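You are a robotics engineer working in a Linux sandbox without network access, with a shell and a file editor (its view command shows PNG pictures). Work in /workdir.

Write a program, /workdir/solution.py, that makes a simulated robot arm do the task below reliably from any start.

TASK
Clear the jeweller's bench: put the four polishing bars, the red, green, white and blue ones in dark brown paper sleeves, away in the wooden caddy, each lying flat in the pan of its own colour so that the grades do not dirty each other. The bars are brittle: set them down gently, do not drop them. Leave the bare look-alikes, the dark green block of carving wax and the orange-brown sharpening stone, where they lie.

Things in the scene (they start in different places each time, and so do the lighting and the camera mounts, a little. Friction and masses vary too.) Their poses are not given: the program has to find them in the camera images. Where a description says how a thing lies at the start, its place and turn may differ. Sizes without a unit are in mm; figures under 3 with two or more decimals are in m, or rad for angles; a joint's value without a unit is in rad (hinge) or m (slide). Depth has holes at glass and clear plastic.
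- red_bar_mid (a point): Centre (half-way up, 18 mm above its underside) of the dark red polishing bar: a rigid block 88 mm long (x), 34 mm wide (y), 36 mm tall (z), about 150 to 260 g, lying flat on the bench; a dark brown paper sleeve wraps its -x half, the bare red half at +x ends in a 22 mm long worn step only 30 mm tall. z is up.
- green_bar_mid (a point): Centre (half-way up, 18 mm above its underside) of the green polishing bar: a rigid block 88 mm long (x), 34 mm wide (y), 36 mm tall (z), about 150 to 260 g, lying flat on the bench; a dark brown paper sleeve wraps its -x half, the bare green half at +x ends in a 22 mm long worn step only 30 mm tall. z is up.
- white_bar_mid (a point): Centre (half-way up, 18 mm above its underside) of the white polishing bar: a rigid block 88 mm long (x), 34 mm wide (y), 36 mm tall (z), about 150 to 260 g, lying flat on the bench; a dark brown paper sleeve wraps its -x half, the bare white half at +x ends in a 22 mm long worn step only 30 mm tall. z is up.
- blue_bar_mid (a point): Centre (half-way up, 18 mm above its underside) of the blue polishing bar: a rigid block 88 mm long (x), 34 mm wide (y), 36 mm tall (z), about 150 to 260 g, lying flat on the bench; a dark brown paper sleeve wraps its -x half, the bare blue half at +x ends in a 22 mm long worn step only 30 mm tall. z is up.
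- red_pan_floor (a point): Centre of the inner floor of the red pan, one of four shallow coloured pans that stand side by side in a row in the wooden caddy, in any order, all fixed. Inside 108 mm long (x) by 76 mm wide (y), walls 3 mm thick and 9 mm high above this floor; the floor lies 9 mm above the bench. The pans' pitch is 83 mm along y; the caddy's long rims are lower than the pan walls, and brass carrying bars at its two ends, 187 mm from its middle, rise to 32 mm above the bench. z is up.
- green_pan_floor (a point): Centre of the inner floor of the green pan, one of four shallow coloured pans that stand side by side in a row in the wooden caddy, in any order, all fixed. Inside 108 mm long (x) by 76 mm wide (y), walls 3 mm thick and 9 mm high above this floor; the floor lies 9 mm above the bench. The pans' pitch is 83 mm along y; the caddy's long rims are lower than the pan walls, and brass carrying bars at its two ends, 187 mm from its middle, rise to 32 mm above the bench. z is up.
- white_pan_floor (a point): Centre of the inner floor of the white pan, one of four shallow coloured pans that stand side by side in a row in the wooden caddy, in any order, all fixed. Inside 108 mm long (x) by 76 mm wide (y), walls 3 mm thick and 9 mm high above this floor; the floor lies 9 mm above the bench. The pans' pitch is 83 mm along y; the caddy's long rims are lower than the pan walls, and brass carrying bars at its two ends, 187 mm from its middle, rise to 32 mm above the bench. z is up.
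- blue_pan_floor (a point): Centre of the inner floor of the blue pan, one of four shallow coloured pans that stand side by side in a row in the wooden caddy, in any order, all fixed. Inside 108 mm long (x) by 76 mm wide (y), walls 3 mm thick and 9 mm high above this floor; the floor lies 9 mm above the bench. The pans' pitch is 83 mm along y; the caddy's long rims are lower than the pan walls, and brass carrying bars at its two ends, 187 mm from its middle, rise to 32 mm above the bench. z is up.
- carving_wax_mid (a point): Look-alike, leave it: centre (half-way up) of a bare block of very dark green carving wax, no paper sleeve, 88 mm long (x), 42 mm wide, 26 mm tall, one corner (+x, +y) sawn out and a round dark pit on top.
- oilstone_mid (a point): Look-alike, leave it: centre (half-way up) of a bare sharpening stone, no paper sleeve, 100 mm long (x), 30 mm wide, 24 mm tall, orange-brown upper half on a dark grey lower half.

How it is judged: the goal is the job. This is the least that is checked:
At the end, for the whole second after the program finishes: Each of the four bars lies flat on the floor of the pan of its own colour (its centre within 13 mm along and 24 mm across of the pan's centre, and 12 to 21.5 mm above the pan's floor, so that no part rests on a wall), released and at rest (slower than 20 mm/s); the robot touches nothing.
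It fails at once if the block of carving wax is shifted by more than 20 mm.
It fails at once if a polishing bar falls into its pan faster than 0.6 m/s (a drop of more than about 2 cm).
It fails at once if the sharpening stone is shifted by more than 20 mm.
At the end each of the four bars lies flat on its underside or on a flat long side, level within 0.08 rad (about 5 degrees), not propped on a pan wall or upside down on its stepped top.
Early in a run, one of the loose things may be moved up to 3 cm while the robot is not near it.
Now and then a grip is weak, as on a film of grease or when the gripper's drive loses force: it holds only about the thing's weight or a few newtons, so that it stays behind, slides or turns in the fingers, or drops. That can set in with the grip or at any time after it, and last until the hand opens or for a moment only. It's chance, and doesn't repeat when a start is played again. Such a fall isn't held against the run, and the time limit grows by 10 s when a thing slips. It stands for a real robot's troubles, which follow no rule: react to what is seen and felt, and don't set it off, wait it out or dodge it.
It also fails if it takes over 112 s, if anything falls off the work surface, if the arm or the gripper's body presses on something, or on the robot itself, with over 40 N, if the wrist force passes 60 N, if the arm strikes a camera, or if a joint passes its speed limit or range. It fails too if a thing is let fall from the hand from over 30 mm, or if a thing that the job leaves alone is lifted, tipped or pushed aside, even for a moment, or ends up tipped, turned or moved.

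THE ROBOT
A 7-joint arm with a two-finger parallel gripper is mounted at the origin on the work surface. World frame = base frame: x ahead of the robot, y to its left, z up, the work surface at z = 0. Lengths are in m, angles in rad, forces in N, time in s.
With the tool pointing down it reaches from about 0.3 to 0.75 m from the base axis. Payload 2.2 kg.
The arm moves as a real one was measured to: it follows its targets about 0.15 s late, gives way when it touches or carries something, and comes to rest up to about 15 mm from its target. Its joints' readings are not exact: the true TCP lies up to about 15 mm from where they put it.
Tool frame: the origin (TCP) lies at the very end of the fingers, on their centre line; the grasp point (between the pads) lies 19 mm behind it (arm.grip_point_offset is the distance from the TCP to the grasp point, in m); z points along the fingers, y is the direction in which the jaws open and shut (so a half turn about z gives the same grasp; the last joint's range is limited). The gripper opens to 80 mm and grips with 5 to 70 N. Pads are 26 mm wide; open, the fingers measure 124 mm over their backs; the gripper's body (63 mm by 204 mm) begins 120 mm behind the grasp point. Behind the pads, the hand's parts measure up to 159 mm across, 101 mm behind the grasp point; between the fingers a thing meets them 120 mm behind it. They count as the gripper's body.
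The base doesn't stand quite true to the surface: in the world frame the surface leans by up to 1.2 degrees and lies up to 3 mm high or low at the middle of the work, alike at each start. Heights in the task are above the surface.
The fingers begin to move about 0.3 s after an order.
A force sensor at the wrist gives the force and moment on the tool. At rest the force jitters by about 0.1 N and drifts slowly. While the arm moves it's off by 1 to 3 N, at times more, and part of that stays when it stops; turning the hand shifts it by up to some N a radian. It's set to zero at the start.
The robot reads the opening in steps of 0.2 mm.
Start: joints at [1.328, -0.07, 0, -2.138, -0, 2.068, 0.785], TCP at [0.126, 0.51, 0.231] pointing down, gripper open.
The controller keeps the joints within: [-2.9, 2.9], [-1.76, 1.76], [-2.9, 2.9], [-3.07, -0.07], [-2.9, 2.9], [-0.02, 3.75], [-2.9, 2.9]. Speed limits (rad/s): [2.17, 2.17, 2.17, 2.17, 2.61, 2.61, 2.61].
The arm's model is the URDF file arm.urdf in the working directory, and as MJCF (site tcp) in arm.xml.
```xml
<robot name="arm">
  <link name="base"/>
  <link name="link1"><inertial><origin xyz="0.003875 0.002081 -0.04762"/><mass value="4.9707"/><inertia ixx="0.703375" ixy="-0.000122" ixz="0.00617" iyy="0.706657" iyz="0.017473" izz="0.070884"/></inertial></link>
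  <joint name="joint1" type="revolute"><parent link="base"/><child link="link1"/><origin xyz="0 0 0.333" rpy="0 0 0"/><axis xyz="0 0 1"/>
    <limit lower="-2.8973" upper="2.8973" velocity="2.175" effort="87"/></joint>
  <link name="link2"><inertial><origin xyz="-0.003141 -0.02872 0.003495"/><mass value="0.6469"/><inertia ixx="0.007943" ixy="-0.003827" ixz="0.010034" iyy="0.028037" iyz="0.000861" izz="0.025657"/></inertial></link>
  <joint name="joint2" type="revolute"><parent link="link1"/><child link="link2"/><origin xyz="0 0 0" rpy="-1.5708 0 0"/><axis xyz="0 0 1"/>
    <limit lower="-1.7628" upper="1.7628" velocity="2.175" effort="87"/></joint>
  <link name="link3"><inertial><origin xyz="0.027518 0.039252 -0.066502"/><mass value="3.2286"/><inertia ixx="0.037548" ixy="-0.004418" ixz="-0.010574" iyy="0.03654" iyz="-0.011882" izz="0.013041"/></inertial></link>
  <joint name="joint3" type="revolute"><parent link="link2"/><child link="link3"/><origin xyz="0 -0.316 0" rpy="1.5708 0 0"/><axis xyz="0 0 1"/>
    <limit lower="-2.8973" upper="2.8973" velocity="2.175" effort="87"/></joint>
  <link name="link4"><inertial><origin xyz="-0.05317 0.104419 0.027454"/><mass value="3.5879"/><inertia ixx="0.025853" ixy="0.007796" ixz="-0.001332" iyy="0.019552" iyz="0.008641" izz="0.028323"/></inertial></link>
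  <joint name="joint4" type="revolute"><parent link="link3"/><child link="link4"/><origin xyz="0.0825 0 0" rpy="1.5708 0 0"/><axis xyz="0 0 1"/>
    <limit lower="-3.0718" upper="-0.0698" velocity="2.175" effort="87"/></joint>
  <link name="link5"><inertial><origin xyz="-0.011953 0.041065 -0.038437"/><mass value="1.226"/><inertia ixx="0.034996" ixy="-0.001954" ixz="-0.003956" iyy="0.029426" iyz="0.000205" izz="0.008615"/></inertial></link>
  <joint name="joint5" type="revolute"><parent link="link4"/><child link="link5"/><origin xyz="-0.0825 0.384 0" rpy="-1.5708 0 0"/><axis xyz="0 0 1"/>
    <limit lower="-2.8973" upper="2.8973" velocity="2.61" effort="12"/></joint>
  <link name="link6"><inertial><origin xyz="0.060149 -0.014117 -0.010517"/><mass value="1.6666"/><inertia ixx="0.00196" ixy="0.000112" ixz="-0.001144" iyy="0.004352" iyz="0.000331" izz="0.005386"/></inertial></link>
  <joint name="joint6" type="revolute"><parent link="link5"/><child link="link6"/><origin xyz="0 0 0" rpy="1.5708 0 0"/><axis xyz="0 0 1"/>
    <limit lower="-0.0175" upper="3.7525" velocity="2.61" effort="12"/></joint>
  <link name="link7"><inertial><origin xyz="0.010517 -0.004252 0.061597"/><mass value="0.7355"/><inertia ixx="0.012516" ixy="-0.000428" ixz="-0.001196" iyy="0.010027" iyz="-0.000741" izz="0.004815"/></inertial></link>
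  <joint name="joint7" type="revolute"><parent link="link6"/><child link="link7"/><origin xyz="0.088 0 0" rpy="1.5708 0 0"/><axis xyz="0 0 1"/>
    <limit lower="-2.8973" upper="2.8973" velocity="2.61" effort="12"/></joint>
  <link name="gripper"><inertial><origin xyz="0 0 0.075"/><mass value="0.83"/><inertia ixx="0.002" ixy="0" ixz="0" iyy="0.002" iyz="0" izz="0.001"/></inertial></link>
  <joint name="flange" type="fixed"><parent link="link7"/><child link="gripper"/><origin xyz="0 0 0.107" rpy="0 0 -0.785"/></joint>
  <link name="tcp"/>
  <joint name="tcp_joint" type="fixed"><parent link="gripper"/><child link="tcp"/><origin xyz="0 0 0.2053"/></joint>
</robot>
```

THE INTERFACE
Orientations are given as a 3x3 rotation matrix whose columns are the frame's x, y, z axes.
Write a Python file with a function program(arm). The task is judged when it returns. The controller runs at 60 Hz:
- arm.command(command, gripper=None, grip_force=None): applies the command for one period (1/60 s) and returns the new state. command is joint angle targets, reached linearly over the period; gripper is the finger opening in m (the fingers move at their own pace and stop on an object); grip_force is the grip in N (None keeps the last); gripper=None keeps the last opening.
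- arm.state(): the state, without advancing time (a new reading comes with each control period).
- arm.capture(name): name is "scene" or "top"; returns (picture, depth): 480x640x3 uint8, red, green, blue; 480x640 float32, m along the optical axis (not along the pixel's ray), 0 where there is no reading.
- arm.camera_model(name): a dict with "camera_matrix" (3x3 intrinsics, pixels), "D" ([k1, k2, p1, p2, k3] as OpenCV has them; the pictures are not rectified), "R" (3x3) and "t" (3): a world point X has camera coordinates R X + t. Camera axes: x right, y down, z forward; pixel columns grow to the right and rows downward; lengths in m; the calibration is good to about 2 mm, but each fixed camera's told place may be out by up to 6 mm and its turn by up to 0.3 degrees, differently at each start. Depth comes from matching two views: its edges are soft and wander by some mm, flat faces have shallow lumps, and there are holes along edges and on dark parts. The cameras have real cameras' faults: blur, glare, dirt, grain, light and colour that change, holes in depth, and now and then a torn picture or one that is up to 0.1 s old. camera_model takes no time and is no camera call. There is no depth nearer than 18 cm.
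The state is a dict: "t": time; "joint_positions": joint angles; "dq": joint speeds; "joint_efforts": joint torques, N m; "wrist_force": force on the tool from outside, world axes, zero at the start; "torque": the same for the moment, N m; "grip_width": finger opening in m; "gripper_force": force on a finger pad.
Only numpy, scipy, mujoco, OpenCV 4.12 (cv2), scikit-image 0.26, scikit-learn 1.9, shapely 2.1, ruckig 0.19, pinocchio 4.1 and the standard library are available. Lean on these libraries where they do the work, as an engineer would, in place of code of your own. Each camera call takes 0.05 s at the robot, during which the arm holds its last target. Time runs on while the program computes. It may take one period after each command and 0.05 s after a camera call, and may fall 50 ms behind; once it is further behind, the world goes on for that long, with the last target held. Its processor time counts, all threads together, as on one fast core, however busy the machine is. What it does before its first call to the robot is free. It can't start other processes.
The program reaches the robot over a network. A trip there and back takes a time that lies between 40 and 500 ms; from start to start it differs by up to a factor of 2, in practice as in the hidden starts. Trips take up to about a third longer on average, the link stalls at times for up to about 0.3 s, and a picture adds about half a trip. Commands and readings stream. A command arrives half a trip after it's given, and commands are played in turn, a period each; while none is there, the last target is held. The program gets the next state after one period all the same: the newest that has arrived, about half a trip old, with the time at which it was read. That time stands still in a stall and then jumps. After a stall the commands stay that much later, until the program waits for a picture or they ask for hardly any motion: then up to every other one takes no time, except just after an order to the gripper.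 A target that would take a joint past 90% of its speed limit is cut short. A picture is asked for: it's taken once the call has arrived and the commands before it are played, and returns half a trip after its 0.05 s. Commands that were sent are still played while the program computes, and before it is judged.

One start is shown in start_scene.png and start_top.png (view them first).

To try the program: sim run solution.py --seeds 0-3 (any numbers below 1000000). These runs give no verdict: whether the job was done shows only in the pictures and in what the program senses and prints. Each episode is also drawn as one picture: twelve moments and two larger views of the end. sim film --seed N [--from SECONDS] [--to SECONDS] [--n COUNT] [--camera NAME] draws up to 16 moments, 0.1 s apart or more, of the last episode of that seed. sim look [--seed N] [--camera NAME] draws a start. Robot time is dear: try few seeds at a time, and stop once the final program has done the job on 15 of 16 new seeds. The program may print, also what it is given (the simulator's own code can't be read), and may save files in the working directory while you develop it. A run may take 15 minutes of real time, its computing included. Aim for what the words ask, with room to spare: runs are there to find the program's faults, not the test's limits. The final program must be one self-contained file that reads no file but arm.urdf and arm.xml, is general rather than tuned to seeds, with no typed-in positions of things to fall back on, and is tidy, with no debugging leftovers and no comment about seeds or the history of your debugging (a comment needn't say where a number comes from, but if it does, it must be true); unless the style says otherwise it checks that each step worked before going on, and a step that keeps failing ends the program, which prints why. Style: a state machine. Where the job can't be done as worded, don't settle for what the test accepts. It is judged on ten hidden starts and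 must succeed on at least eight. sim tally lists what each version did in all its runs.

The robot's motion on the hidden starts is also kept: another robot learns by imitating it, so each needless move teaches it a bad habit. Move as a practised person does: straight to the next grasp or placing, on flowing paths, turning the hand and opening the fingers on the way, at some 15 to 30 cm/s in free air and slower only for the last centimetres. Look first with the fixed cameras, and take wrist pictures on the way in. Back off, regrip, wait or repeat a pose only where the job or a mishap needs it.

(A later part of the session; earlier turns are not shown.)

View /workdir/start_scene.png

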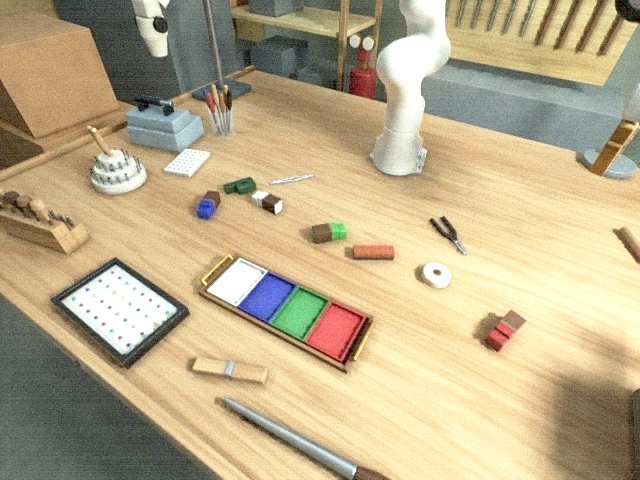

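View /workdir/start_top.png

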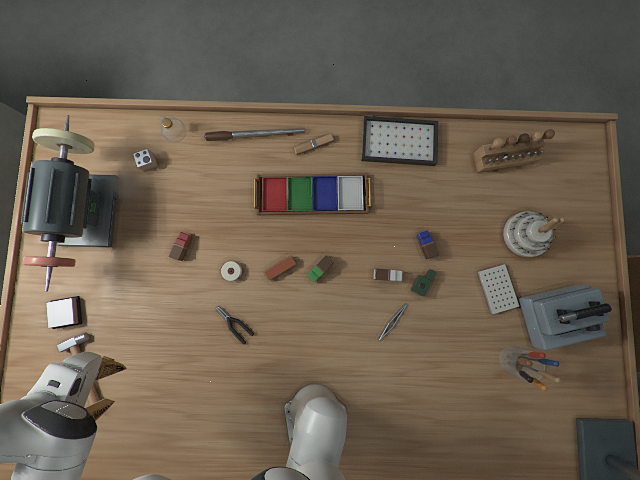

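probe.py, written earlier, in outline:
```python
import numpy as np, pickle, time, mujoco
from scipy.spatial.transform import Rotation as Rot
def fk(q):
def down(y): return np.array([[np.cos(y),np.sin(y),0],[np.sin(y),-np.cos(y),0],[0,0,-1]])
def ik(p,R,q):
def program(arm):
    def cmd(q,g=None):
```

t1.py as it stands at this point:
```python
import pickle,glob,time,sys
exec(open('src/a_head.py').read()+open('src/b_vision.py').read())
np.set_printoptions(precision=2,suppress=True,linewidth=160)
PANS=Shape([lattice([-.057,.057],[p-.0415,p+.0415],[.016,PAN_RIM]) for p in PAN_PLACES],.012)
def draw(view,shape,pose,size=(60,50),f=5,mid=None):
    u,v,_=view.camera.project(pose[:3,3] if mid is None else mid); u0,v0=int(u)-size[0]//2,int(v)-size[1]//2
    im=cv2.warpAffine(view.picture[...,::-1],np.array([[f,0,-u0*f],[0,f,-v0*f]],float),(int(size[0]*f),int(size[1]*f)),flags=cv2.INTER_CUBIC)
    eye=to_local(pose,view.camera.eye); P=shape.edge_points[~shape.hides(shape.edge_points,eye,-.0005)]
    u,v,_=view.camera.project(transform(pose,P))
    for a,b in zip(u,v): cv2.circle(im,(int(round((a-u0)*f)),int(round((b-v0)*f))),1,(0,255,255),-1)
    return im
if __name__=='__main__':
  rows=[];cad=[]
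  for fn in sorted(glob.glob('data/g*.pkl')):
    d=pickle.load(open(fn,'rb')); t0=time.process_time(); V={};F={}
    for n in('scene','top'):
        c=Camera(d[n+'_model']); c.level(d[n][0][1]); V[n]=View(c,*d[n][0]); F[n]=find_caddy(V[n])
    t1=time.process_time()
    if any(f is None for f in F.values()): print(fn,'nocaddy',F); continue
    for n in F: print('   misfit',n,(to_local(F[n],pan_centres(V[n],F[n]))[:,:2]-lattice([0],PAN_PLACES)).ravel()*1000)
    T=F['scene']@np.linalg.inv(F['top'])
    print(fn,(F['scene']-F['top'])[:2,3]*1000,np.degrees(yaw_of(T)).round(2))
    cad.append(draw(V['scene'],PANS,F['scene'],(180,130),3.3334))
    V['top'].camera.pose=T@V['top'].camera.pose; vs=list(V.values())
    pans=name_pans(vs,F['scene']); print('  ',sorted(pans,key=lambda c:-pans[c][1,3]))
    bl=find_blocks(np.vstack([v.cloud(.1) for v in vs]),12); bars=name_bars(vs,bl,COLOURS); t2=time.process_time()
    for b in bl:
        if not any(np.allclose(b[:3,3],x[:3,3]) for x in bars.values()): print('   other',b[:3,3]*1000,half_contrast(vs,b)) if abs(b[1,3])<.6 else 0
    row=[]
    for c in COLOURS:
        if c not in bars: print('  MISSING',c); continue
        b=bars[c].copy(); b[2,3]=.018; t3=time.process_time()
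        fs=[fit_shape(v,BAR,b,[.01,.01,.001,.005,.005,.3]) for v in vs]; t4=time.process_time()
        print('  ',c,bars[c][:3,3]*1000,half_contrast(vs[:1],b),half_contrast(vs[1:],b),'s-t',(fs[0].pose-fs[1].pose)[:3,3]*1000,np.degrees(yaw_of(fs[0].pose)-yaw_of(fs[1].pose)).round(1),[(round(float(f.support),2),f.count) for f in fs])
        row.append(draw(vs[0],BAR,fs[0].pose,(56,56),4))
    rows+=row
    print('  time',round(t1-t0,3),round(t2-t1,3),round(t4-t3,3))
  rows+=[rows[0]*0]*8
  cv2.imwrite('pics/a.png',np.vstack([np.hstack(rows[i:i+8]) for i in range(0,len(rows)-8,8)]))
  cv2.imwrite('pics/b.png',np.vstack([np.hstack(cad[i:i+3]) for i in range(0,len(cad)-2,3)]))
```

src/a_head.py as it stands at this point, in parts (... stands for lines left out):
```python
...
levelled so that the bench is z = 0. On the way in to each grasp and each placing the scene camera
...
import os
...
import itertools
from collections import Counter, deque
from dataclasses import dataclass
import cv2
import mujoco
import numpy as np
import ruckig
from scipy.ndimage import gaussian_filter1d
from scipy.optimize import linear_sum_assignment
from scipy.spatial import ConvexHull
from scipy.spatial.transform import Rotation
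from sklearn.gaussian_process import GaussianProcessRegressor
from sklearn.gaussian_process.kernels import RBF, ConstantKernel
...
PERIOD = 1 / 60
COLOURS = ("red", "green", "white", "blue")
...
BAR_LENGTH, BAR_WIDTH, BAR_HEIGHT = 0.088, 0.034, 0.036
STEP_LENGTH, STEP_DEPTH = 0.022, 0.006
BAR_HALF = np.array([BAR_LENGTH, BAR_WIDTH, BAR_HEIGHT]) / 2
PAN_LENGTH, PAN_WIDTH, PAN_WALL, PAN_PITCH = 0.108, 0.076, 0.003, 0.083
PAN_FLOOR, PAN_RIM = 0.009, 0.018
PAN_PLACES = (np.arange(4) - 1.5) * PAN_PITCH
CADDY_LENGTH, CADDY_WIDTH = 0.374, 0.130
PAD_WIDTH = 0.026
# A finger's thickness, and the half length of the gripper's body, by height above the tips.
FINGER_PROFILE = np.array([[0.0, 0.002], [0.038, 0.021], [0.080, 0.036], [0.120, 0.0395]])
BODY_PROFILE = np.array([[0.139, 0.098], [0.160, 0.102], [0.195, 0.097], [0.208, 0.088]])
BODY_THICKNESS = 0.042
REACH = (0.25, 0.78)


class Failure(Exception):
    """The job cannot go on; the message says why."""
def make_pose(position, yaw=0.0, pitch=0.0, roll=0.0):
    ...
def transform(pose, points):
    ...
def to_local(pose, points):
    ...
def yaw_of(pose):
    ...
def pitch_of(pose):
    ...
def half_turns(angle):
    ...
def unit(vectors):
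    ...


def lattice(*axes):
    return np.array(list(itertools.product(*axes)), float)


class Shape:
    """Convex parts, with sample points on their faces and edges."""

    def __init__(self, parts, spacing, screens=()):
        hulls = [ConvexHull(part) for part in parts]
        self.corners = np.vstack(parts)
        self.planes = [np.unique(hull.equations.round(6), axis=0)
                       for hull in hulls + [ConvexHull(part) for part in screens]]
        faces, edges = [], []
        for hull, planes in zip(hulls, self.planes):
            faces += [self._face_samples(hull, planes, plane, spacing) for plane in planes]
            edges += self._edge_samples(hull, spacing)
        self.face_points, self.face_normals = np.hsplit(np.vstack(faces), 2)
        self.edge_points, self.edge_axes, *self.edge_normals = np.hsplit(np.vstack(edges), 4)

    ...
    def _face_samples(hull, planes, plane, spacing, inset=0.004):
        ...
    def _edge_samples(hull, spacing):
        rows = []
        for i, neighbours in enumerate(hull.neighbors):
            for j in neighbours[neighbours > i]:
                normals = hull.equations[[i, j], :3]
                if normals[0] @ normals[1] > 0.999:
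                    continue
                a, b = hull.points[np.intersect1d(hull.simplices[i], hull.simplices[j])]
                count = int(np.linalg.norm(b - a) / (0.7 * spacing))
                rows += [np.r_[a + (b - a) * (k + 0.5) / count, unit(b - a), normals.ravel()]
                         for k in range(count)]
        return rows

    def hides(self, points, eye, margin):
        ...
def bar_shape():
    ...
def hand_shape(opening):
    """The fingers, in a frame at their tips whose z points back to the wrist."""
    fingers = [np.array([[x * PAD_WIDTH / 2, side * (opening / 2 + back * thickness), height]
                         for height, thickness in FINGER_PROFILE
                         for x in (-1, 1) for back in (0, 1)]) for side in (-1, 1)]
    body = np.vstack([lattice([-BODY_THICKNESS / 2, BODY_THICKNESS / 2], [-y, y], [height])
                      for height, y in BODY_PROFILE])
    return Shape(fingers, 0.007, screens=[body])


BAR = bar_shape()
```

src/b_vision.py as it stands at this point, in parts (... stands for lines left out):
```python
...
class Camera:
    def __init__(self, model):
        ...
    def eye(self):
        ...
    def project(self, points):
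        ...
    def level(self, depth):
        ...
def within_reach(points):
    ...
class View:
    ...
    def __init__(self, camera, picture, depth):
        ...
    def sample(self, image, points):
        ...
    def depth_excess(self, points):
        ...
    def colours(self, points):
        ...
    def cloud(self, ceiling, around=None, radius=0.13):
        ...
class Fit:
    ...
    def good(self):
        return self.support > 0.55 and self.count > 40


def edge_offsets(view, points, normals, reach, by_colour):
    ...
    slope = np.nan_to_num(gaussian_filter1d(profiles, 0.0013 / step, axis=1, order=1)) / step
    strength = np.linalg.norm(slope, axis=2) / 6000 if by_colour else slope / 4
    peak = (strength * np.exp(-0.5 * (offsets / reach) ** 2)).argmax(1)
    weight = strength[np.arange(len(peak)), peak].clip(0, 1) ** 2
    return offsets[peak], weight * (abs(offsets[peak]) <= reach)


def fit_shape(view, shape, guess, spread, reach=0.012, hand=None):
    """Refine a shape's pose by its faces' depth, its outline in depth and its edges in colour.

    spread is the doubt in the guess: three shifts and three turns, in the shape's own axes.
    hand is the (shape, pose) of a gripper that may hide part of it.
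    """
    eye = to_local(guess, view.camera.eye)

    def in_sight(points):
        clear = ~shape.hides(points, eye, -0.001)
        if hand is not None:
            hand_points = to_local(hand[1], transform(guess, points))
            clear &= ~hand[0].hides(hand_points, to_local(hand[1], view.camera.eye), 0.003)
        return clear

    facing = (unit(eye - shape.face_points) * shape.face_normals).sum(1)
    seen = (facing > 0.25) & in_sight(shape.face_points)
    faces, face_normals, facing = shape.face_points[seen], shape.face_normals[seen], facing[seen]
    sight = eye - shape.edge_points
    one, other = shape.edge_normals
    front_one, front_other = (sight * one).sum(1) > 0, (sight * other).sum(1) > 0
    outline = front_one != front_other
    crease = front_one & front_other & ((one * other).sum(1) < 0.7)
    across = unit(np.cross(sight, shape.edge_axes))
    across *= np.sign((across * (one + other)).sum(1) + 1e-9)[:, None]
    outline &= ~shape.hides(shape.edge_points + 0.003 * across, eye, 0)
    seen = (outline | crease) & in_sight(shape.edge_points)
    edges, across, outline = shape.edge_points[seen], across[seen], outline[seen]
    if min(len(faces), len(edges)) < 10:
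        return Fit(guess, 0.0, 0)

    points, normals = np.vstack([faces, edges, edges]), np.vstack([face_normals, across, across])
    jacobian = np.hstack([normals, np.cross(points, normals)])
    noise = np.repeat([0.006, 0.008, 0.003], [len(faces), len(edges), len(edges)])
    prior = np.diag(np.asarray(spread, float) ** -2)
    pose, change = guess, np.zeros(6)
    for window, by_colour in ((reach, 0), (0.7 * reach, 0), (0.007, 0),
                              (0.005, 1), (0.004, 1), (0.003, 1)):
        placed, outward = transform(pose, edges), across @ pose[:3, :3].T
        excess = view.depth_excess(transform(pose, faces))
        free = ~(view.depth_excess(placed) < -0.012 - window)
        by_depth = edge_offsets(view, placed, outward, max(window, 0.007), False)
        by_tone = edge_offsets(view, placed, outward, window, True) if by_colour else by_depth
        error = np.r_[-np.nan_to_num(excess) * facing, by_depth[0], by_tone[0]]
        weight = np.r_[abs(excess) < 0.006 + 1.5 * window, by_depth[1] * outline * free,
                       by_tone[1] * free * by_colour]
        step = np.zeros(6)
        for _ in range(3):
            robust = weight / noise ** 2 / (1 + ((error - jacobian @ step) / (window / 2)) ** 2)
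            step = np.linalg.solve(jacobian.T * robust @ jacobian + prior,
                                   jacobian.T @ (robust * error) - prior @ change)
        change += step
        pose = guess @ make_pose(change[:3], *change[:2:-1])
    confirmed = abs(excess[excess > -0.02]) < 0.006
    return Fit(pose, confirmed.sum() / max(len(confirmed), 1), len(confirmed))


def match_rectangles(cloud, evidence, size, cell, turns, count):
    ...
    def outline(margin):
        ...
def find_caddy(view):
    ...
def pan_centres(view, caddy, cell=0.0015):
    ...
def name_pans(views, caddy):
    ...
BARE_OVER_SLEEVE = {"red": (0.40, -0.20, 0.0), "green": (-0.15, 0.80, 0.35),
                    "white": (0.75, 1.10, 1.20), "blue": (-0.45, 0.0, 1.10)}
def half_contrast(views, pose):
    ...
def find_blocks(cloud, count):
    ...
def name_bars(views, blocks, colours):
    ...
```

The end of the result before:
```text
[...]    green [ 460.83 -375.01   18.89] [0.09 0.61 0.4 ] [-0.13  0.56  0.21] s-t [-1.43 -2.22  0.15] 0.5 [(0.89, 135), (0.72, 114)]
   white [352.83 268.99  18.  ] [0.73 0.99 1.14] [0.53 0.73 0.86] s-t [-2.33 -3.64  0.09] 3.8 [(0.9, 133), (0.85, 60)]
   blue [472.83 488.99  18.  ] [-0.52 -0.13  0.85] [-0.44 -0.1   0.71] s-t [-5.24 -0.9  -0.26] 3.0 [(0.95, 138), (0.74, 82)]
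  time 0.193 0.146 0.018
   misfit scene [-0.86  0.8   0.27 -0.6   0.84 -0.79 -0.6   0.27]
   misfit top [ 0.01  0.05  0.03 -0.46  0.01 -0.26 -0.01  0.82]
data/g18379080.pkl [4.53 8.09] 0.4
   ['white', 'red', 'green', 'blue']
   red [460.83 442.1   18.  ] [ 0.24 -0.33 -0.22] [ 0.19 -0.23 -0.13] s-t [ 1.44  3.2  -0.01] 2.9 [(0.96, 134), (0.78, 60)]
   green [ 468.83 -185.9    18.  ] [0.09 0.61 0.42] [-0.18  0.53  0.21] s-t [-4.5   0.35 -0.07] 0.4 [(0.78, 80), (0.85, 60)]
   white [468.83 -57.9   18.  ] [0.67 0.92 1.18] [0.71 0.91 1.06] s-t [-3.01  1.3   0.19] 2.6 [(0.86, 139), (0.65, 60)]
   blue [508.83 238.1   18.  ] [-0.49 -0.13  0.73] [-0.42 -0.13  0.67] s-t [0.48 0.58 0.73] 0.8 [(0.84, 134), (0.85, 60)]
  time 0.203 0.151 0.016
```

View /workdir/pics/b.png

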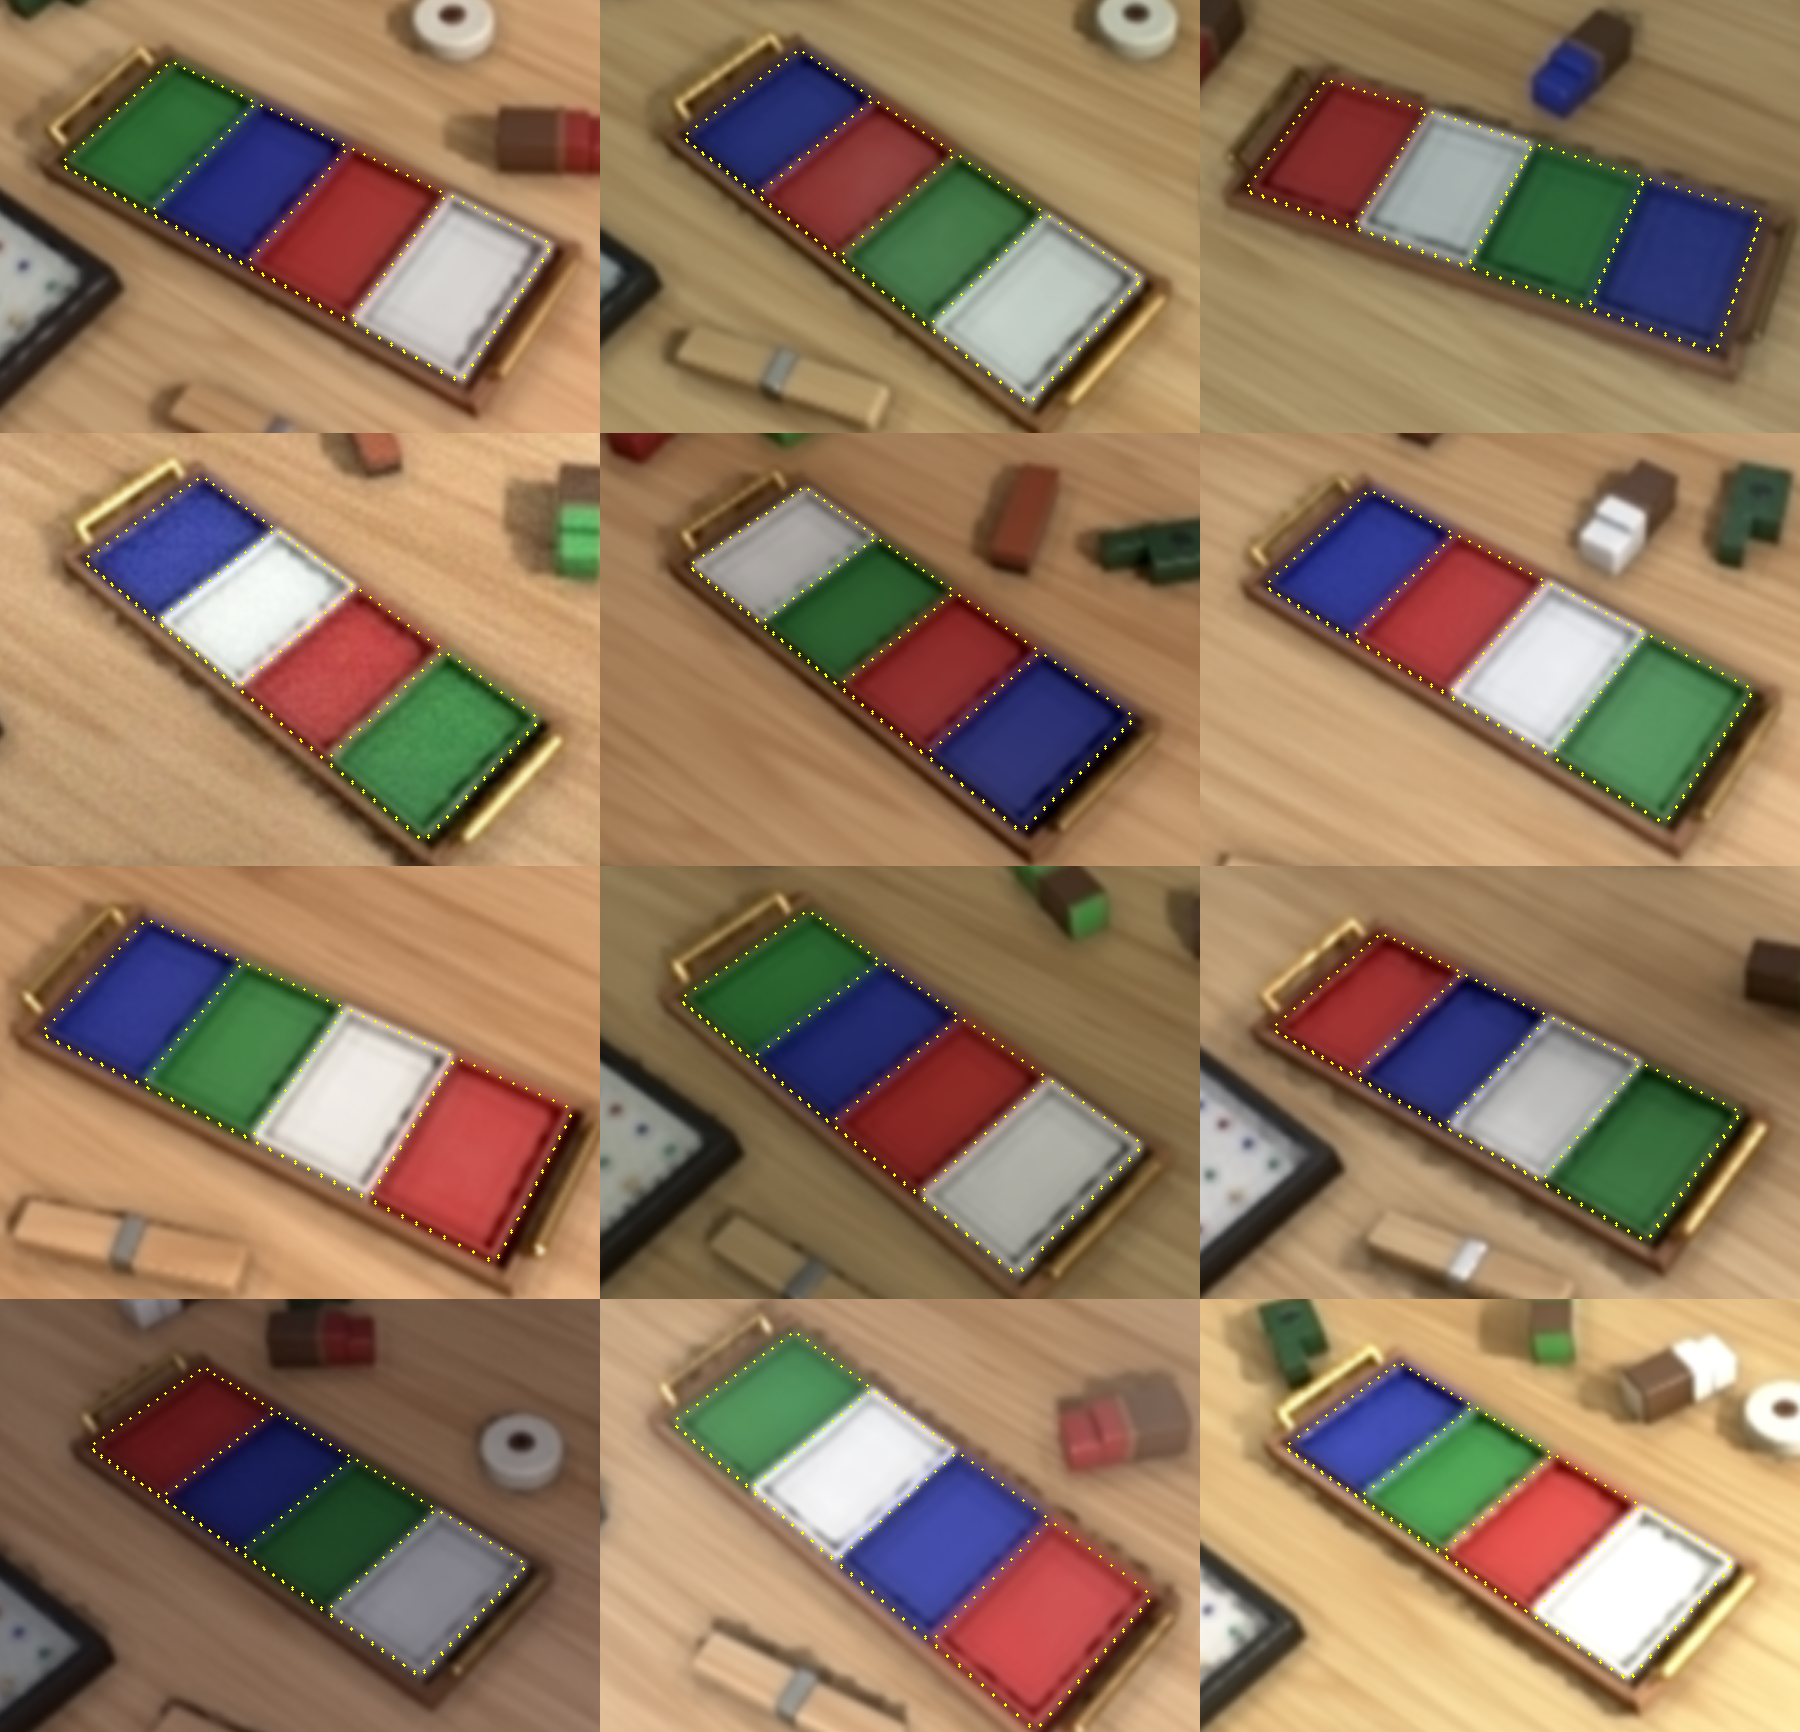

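```bash
cd /workdir; cat > t2.py <<'E'
from t1 import *
from probe import fk
d=pickle.load(open(sorted(glob.glob('data/p*.pkl'))[-1],'rb'))
c=Camera(d['models']['scene']); c.level(d['caps'][0][1][1]); tiles=[]; rng=np.random.default_rng(0)
for n,(im,dep),s,k in d['caps']:
    if n!='scene' or k==0: continue
    t0=time.process_time(); v=View(c,im,dep); t1=time.process_time()
    p,R,_=fk(s['joint_positions']); T=np.eye(4);T[:3,:3]=R@np.diag([1,-1,-1]);T[:3,3]=p
    H=hand_shape(s['grip_width']); t2=time.process_time(); f=fit_shape(v,H,T,[.015]*3+[.008]*3,.024); t3=time.process_time()
    o=[]
    for _ in range(20):
        G=f.pose@make_pose(unit(rng.normal(size=3))*.022); G[:3,:3]=T[:3,:3]; g=fit_shape(v,H,G,[.015]*3+[.008]*3,.024); o.append((np.linalg.norm((g.pose-f.pose)[:3,3])*1000,g.support))
    o=np.array(o)
    print(p,(f.pose-T)[:3,3]*1000,np.degrees(Rotation.from_matrix(f.pose[:3,:3]@T[:3,:3].T).as_rotvec()),round(f.support,2),f.count,np.sort(o[:,0])[[10,17,19]],o[o[:,0]>4,1],np.diff([t0,t1,t2,t3])*1000)
    tiles.append(draw(v,H,f.pose,(110,110),4,mid=p+[0,0,.06]))
cv2.imwrite('pics/a.png',np.vstack([np.hstack(tiles[i:i+4]) for i in (0,4,8)]))
E
python t2.py
```

View /workdir/pics/a.png

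```text
[0.42 0.33 0.08] [-9.95 -3.06 -0.63] [ 0.04 -0.   -0.55] 0.81 142 [ 1.53  8.52 10.87] [0.73 0.79 0.72 0.77 0.82 0.72 0.71] [201.71  13.32  10.19]
[0.44 0.1  0.08] [-10.66   0.71  -0.25] [ 0.2   0.01 -0.43] 0.55 160 [0.83 2.48 6.91] [0.69] [256.53  13.     9.39]
[ 0.39 -0.32  0.08] [-5.06  7.2   0.91] [ 0.45  0.31 -0.55] 0.67 183 [ 2.35  4.43 29.55] [0.44 0.51 0.74 0.74] [47.12 13.05  9.95]
[ 0.48 -0.15  0.08] [-10.02   1.41  12.  ] [ 0.12  0.06 -0.08] 0.74 104 [24.86 44.   44.79] [0.55 0.53 0.54 0.6  0.55 0.45 0.5  0.69 0.48 0.75 0.55 0.56 0.45] [63.03 13.22  9.75]
[ 0.62 -0.12  0.07] [-9.14  6.23  0.99] [ 0.23  0.01 -0.27] 0.77 160 [ 3.8  58.01 65.12] [0.25 0.28 0.3  0.31 0.79 0.8  0.48 0.32 0.73] [ 3.33 12.56  9.24]
[0.61 0.12 0.08] [-9.93  0.88  1.95] [0.17 0.02 0.04] 0.82 137 [ 2.28  5.53 10.13] [0.78 0.78 0.7  0.78] [67.42 12.57  8.75]
[0.66 0.2  0.25] [-8.43  1.29  6.47] [ 0.22 -0.06  0.01] 0.85 149 [27.86 58.61 59.5 ] [0.37 0.82 0.86 0.05 0.37 0.06 0.84 0.49 0.37 0.5  0.07 0.65 0.09 0.87 0.23 0.06] [ 4.89 12.19  9.36]
[0.66 0.2  0.25] [-8.36  0.91  9.62] [ 0.12  0.1  -0.21] 0.81 110 [46.01 56.52 57.82] [0.49 0.27 0.66 0.27 0.03 0.57 0.61 0.48 0.   0.21 0.54 0.43 0.5  0.09 0.7  0.03 0.31] [ 5.02 12.87  9.97]
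[0.66 0.2  0.25] [-8.17  1.94  4.87] [ 0.37  0.06 -0.47] 0.8 148 [ 6.51 49.21 56.59] [0.83 0.36 0.19 0.4  0.23 0.69 0.85 0.85 0.84 0.85 0.24 0.59 0.59 0.58 0.85 0.84] [ 4.45 12.32  9.57]
[0.66 0.2  0.25] [-6.18  1.15 -1.29] [ 0.2   0.08 -0.04] 0.72 29 [ 3.38 23.56 26.13] [0.48 0.62 0.57 0.77 0.57 0.64] [ 6.26 23.67 13.42]
[0.66 0.2  0.25] [-8.28  3.18 -2.92] [ 0.39  0.16 -0.32] 0.82 146 [ 2.33 17.88 19.16] [0.82 0.76 0.75 0.82 0.77 0.83 0.83 0.62 0.83] [ 5.92 22.31 16.6 ]
[0.66 0.2  0.25] [-8.77  2.99  8.49] [ 0.14 -0.06 -0.19] 0.83 105 [42.83 56.94 60.53] [0.65 0.72 0.38 0.67 0.02 0.57 0.56 0.31 0.59 0.5  0.17 0.56 0.16 0.37 0.58 0.81 0.13 0.   0.21 0.5 ] [76.82 13.62  9.53]
[0.66 0.2  0.25] [-9.33  4.01  7.94] [0.29 0.05 0.  ] 0.85 107 [40.76 54.46 56.42] [0.47 0.6  0.57 0.68 0.85 0.85 0.85 0.84 0.45 0.52 0.63 0.45 0.49 0.65 0.67 0.66 0.47 0.5  0.69] [ 3.26 12.23  8.06]
```

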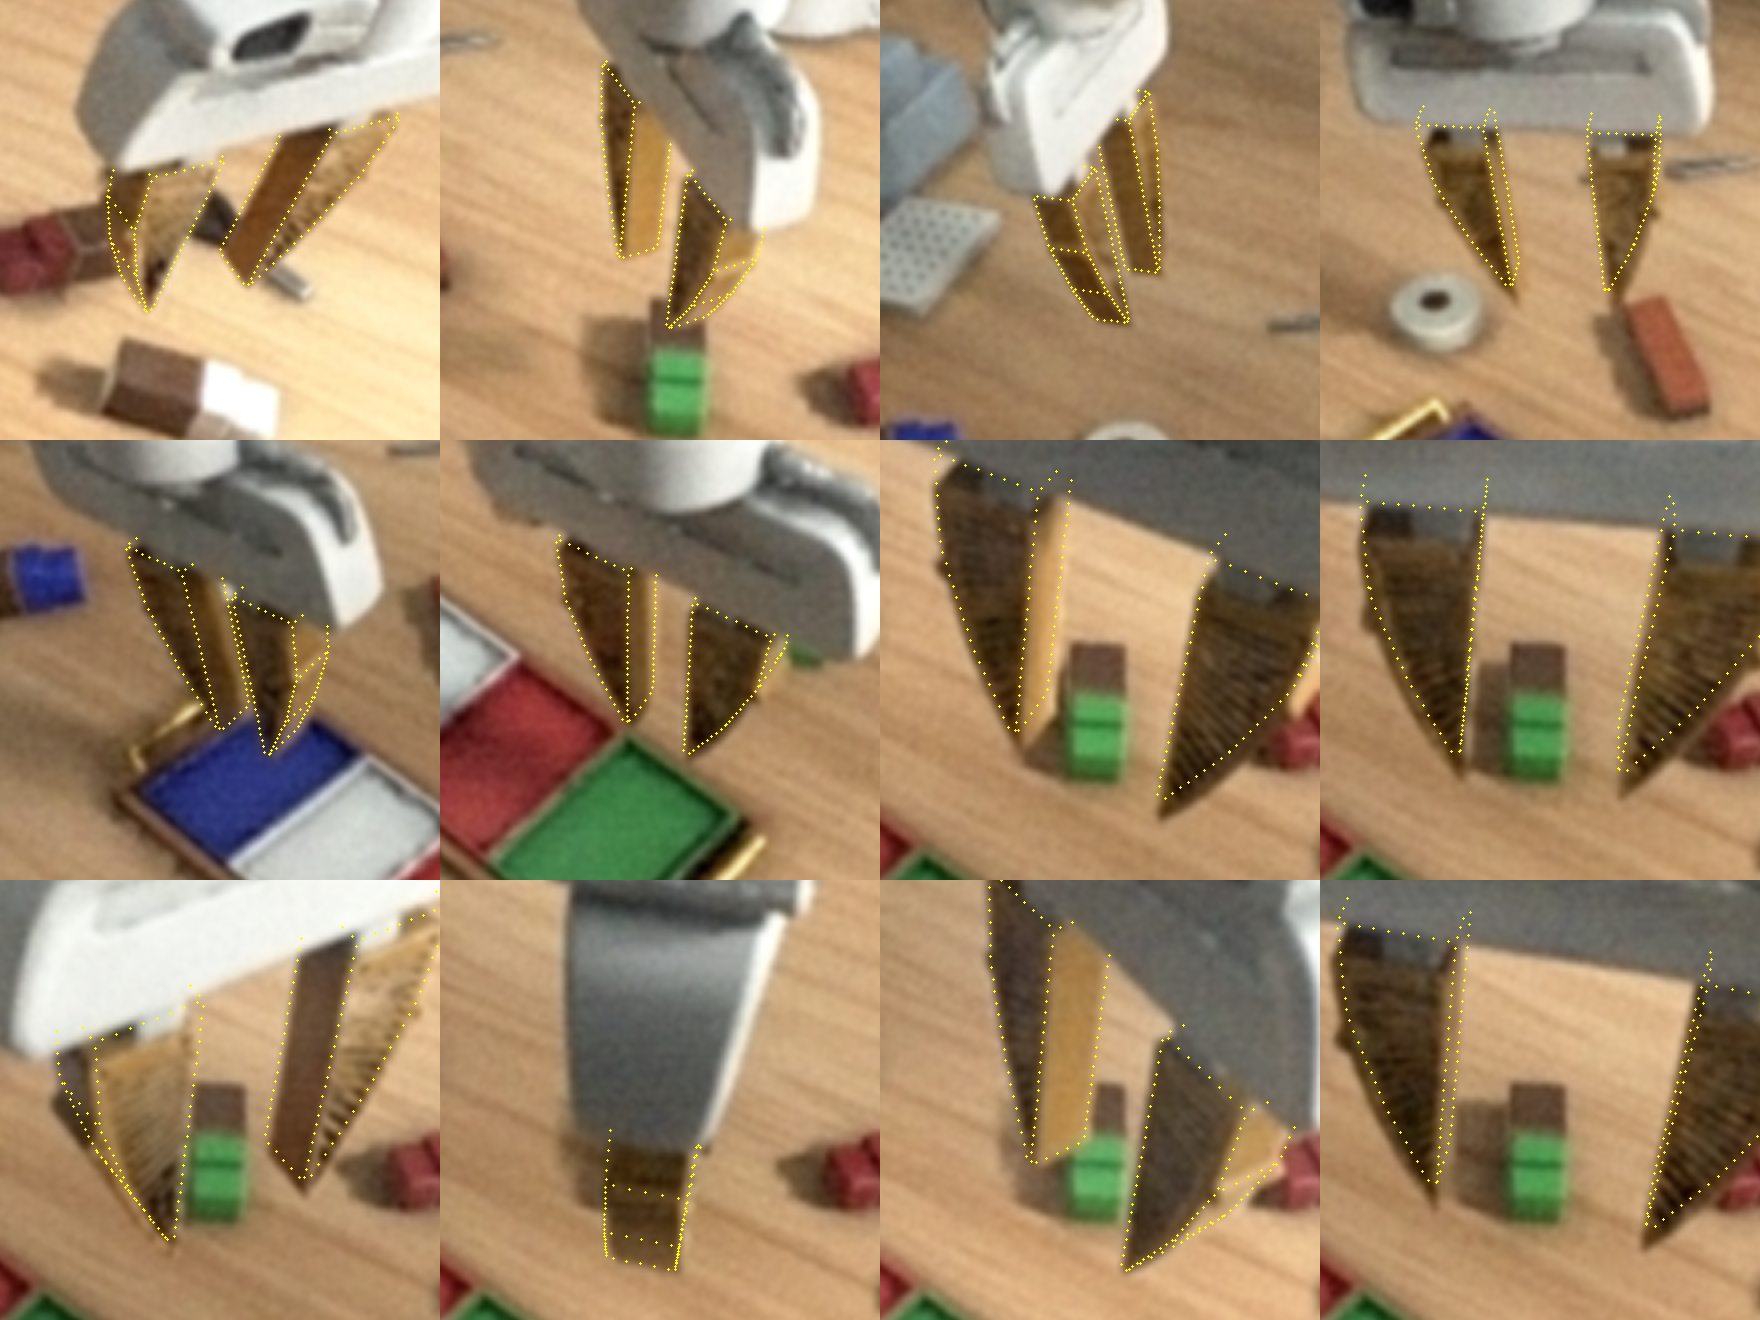

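```bash
cd /workdir; python - <<'E'
a=open('src/a_head.py').read()
a=a.replace('''    """Convex parts, with sample points on their faces and edges."""

    def __init__(self, parts, spacing, screens=()):
        hulls = [ConvexHull(part) for part in parts]
        self.corners = np.vstack(parts)
        self.planes = [np.unique(hull.equations.round(6), axis=0)
                       for hull in hulls + [ConvexHull(part) for part in screens]]
''','''    """Convex parts, with sample points on their faces and edges up to the height top."""

    def __init__(self, parts, spacing, top=np.inf):
        hulls = [ConvexHull(part) for part in parts]
        self.planes = [np.unique(hull.equations.round(6), axis=0) for hull in hulls]
''')
a=a.replace('''        self.face_points, self.face_normals = np.hsplit(np.vstack(faces), 2)
        self.edge_points, self.edge_axes, *self.edge_normals = np.hsplit(np.vstack(edges), 4)
''','''        faces, edges = np.vstack(faces), np.vstack(edges)
        self.face_points, self.face_normals = np.hsplit(faces[faces[:, 2] < top], 2)
        self.edge_points, self.edge_axes, *self.edge_normals = np.hsplit(edges[edges[:, 2] < top], 4)
''')
a=a.replace("return Shape(fingers, 0.007, screens=[body])","return Shape(fingers + [body], 0.009, top=0.185)")
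a=a.replace("[0.120, 0.0395]])","[0.120, 0.0395],\n                           [0.141, 0.030]])")
open('src/a_head.py','w').write(a)
b=open('src/b_vision.py').read()
b=b.replace('''def fit_shape(view, shape, guess, spread, reach=0.012, hand=None):''','''def best_start(view, guess, starts, faces, beside):
    """The start that best puts the faces on the surface seen, and the outline clear of it."""
    faces, beside = faces[::1 + len(faces) // 70], beside[::1 + len(beside) // 70]
    poses = guess @ starts
    points = np.vstack([faces, beside]) @ poses[:, :3, :3].mT + poses[:, None, :3, 3]
    seen, expected = view.sample(view.depth, points)
    on, off = np.hsplit(np.nan_to_num(seen - expected, nan=-1), [len(faces)])
    score = np.exp(-(on / 0.007) ** 2).mean(1) + (off / 0.03).clip(0, 1).mean(1)
    return poses[score.argmax()]


def fit_shape(view, shape, guess, spread, starts=None, hand=None):''')
b=b.replace('''    hand is the (shape''','''    starts are moves of the guess, in the same axes, to try first.
    hand is the (shape''')
b=b.replace('''    points, normals = np.vstack([faces, edges''','''    if starts is not None:
        beside = (edges + 0.005 * across)[outline]
        return fit_shape(view, shape, best_start(view, guess, starts, faces, beside), spread,
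                         hand=hand)

    points, normals = np.vstack([faces, edges''')
b=b.replace('''((reach, 0), (0.7 * reach, 0), (0.007, 0),
                              (0.005, 1), (0.004, 1), (0.003, 1)):''','((0.011, 0), (0.007, 0), (0.005, 1), (0.004, 1), (0.003, 1)):')
open('src/b_vision.py','w').write(b)
t=open('t2.py').read().replace(",.024)",",ST)").replace("[.008]*3","[.005]*3").replace("d=pickle","ST=np.array([make_pose(p) for p in lattice(*[np.arange(-4,5)*.006]*3) if np.linalg.norm(p)<.028]);d=pickle").replace("(110,110),4,mid=p+[0,0,.06]","(150,150),3,mid=p+[0,0,.09]")
open('t2.py','w').write(t)
E
python t2.py
```

View /workdir/pics/a.png

```text
[0.42 0.33 0.08] [-9.68 -3.12 -0.42] [ 0.06 -0.03 -0.19] 0.87 170 [0.16 0.22 0.3 ] [] [ 5.76 22.49 51.81]
[0.44 0.1  0.08] [-9.03  1.06  0.92] [ 0.11  0.07 -0.43] 0.69 156 [0.36 0.48 0.55] [] [13.2  21.36 14.78]
[ 0.39 -0.32  0.08] [16.54  7.22 -3.09] [-0.01 -0.12 -0.12] 0.57 178 [21.14 43.68 47.68] [0.66 0.   0.22 0.45 0.67 0.48 0.58 0.65 0.65 0.65 0.   0.57 0.45 0.58 0.6 ] [13.36 20.84 15.4 ]
[ 0.48 -0.15  0.08] [-10.37   2.97  -1.89] [ 0.15  0.09 -0.08] 0.91 151 [0.52 2.94 3.63] [] [16.11 22.24 15.48]
[ 0.62 -0.12  0.07] [-9.86  4.65 -2.47] [ 0.13  0.   -0.24] 0.86 159 [0.16 0.26 0.59] [] [ 3.64 22.05 15.92]
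[0.61 0.12 0.08] [-10.1    0.72  -3.82] [ 0.13  0.1  -0.12] 0.86 153 [0.63 0.83 0.89] [] [20.48 21.49 14.77]
[0.66 0.2  0.25] [-8.28  1.91 -3.76] [ 0.14  0.05 -0.11] 0.94 169 [0.17 0.28 0.29] [] [ 6.31 37.72 24.66]
[0.66 0.2  0.25] [-8.36  1.2  -3.89] [ 0.21  0.03 -0.13] 0.97 155 [0.08 0.11 0.12] [] [ 4.05 21.23 14.46]
[0.66 0.2  0.25] [-9.7   1.14 -3.06] [ 0.32  0.06 -0.13] 0.9 174 [0.2  0.25 0.29] [] [ 4.99 23.44 17.97]
[0.66 0.2  0.25] [-6.6   0.76 -3.95] [ 0.11  0.11 -0.04] 0.79 29 [0.34 0.6  4.9 ] [0.8 0.8] [ 3.72 22.05 11.43]
[0.66 0.2  0.25] [-7.67  3.11 -3.33] [ 0.16  0.08 -0.24] 0.87 168 [0.06 0.1  0.16] [] [ 3.99 21.45 15.37]
[0.66 0.2  0.25] [-8.57  2.28 -3.97] [ 0.27  0.03 -0.17] 0.97 156 [0.26 0.39 0.49] [] [17.2  20.77 29.22]
[0.66 0.2  0.25] [-8.01  0.78 -3.96] [ 0.04 -0.03 -0.09] 0.99 156 [ 0.39  1.64 11.26] [0.89] [ 3.38 20.74 12.7 ]
```

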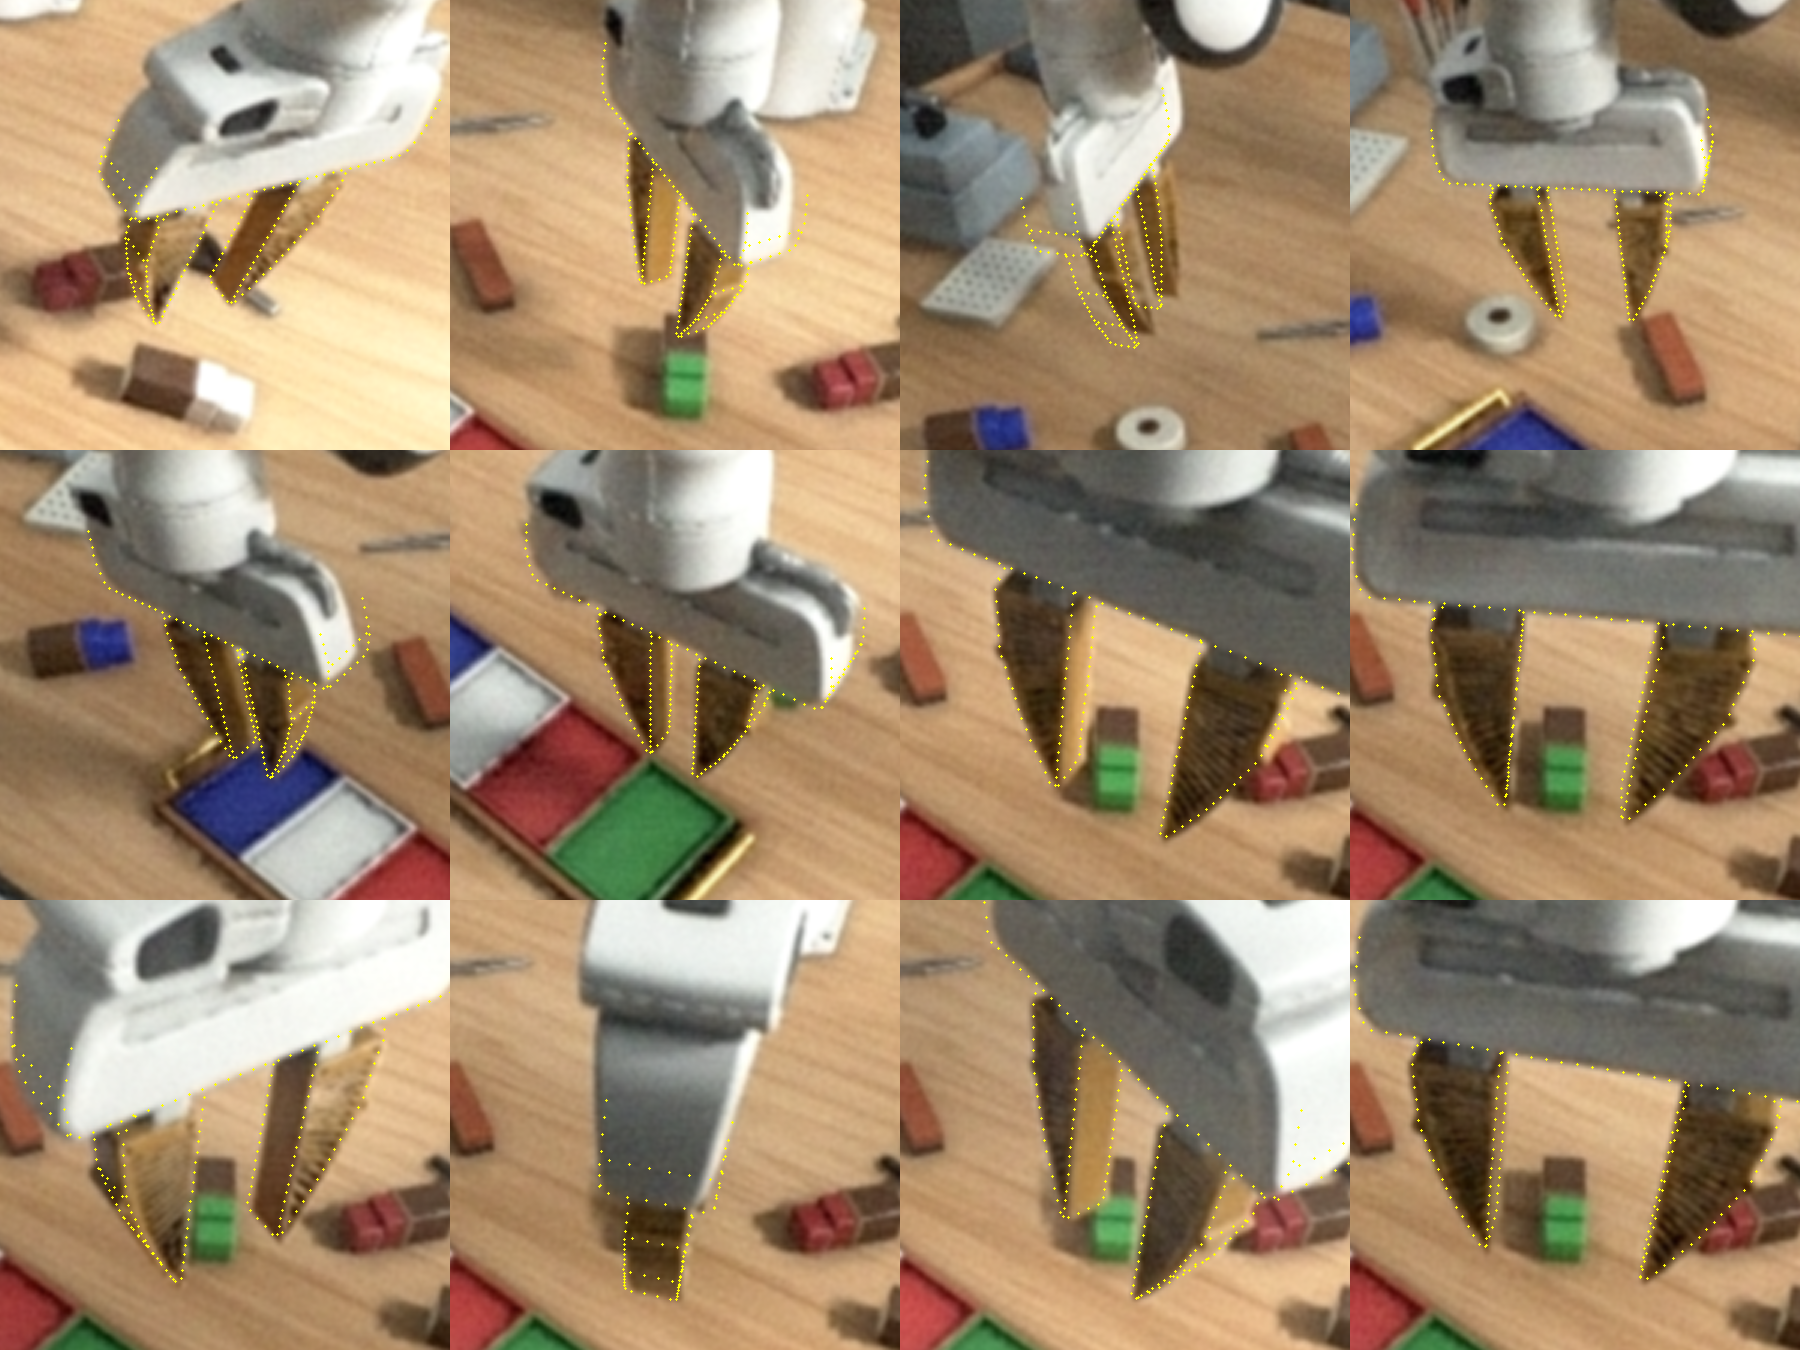

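```bash
cd /workdir; python - <<'E'
a=open('src/a_head.py').read()
a=a.replace('''    body = np.vstack([lattice([-BODY_THICKNESS / 2, BODY_THICKNESS / 2], [-y, y], [height])
                      for height, y in BODY_PROFILE])
''','''    body = np.vstack([lattice([-x, x], [-y, y], [height]) for x, y, height in BODY_CORNERS])
''')
a=a.replace("# A finger's thickness, and the half length of the gripper's body, by height above the tips.","# Height above the tips and thickness of a finger; corners of one quarter of the gripper's body.")
i=a.index("BODY_PROFILE =");j=a.index("REACH =")
a=a[:i]+'''BODY_CORNERS = np.array([[0.020, 0.070, 0.139], [0.014, 0.099, 0.139], [0.0155, 0.102, 0.165],
                         [0.021, 0.075, 0.208], [0.017, 0.094, 0.208]])
'''+a[j:]
a=a.replace("if normals[0] @ normals[1] > 0.999:","if normals[0] @ normals[1] > 0.9999:")
open('src/a_head.py','w').write(a)
b=open('src/b_vision.py').read()
i=b.index("def best_start");j=b.index("def fit_shape")
b=b[:i]+'''def best_start(view, guess, starts, faces, outline, outward):
    """The start that best puts the faces on the surface seen, and the outline on its rim."""
    faces, few = faces[::1 + len(faces) // 60], np.s_[::1 + len(outline) // 45]
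    probes = [faces, (outline - 0.005 * outward)[few], (outline + 0.005 * outward)[few]]
    poses = guess @ starts
    points = np.vstack(probes) @ poses[:, :3, :3].mT + poses[:, None, :3, 3]
    seen, expected = view.sample(view.depth, points)
    on, inside, outside = np.hsplit(np.nan_to_num(seen - expected, nan=-1),
                                    np.cumsum([len(faces), len(probes[1])]))
    rim = ((outside - inside) / 0.03).clip(0, 1) * (abs(inside) < 0.05)
    return poses[(np.exp(-(on / 0.007) ** 2).mean(1) + rim.mean(1)).argmax()]


'''+b[j:]
b=b.replace('''        beside = (edges + 0.005 * across)[outline]
        return fit_shape(view, shape, best_start(view, guess, starts, faces, beside), spread,
                         hand=hand)''','''        start = best_start(view, guess, starts, faces, edges[outline], across[outline])
        return fit_shape(view, shape, start, spread, hand=hand)''').replace("self.count > 40","self.count > 20")
open('src/b_vision.py','w').write(b)
E
python t2.py
```

```text
[0.42 0.33 0.08] [-8.82 -3.02 -0.96] [ 0.03  0.06 -0.27] 0.83 191 [0.26 0.36 0.38] [] [ 5.73 24.95 71.36]
[0.44 0.1  0.08] [-8.56  0.91  0.51] [ 0.23  0.13 -0.29] 0.71 163 [0.23 0.39 0.57] [] [26.5  24.46 30.  ]
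[ 0.39 -0.32  0.08] [-7.29  3.54 -2.31] [ 0.35  0.2  -0.34] 0.66 173 [0.44 0.54 0.64] [] [22.89 24.67 15.91]
[ 0.48 -0.15  0.08] [-9.36  3.3  -1.05] [ 0.17  0.15 -0.05] 0.91 152 [0.59 0.69 0.77] [] [46.85 24.65 15.42]
[ 0.62 -0.12  0.07] [-9.47  5.03 -3.51] [ 0.2   0.09 -0.1 ] 0.82 166 [0.43 0.73 0.97] [] [ 4.92 24.37 15.35]
[0.61 0.12 0.08] [-9.27  1.03 -2.99] [ 0.11  0.11 -0.06] 0.8 161 [0.09 0.18 0.3 ] [] [54.27 25.65 15.62]
[0.66 0.2  0.25] [-7.8   2.08 -4.73] [ 0.22  0.13 -0.06] 0.91 172 [0.14 0.2  0.21] [] [ 3.48 23.94 16.95]
[0.66 0.2  0.25] [-7.8   1.42 -4.12] [ 0.21  0.07 -0.11] 0.94 158 [0.26 0.32 0.41] [] [ 3.86 25.85 16.52]
[0.66 0.2  0.25] [-8.93  1.63 -3.45] [ 0.28  0.09 -0.12] 0.86 185 [0.24 0.31 0.36] [] [ 3.73 24.67 35.27]
[0.66 0.2  0.25] [-6.59  1.5  -3.37] [ 0.05  0.06 -0.04] 0.84 31 [0.51 0.77 8.95] [0.66] [ 3.49 24.59 13.02]
[0.66 0.2  0.25] [-7.45  3.12 -4.38] [ 0.31  0.19 -0.14] 0.87 174 [0.12 0.17 0.23] [] [ 3.92 24.04 15.98]
[0.66 0.2  0.25] [-8.17  2.57 -4.57] [ 0.29  0.1  -0.14] 0.95 159 [0.15 0.55 1.13] [] [20.29 24.79 38.17]
[0.66 0.2  0.25] [-7.54  1.23 -4.77] [ 0.09  0.02 -0.04] 0.96 160 [1.02 1.94 2.17] [] [ 3.6  24.53 14.5 ]
```

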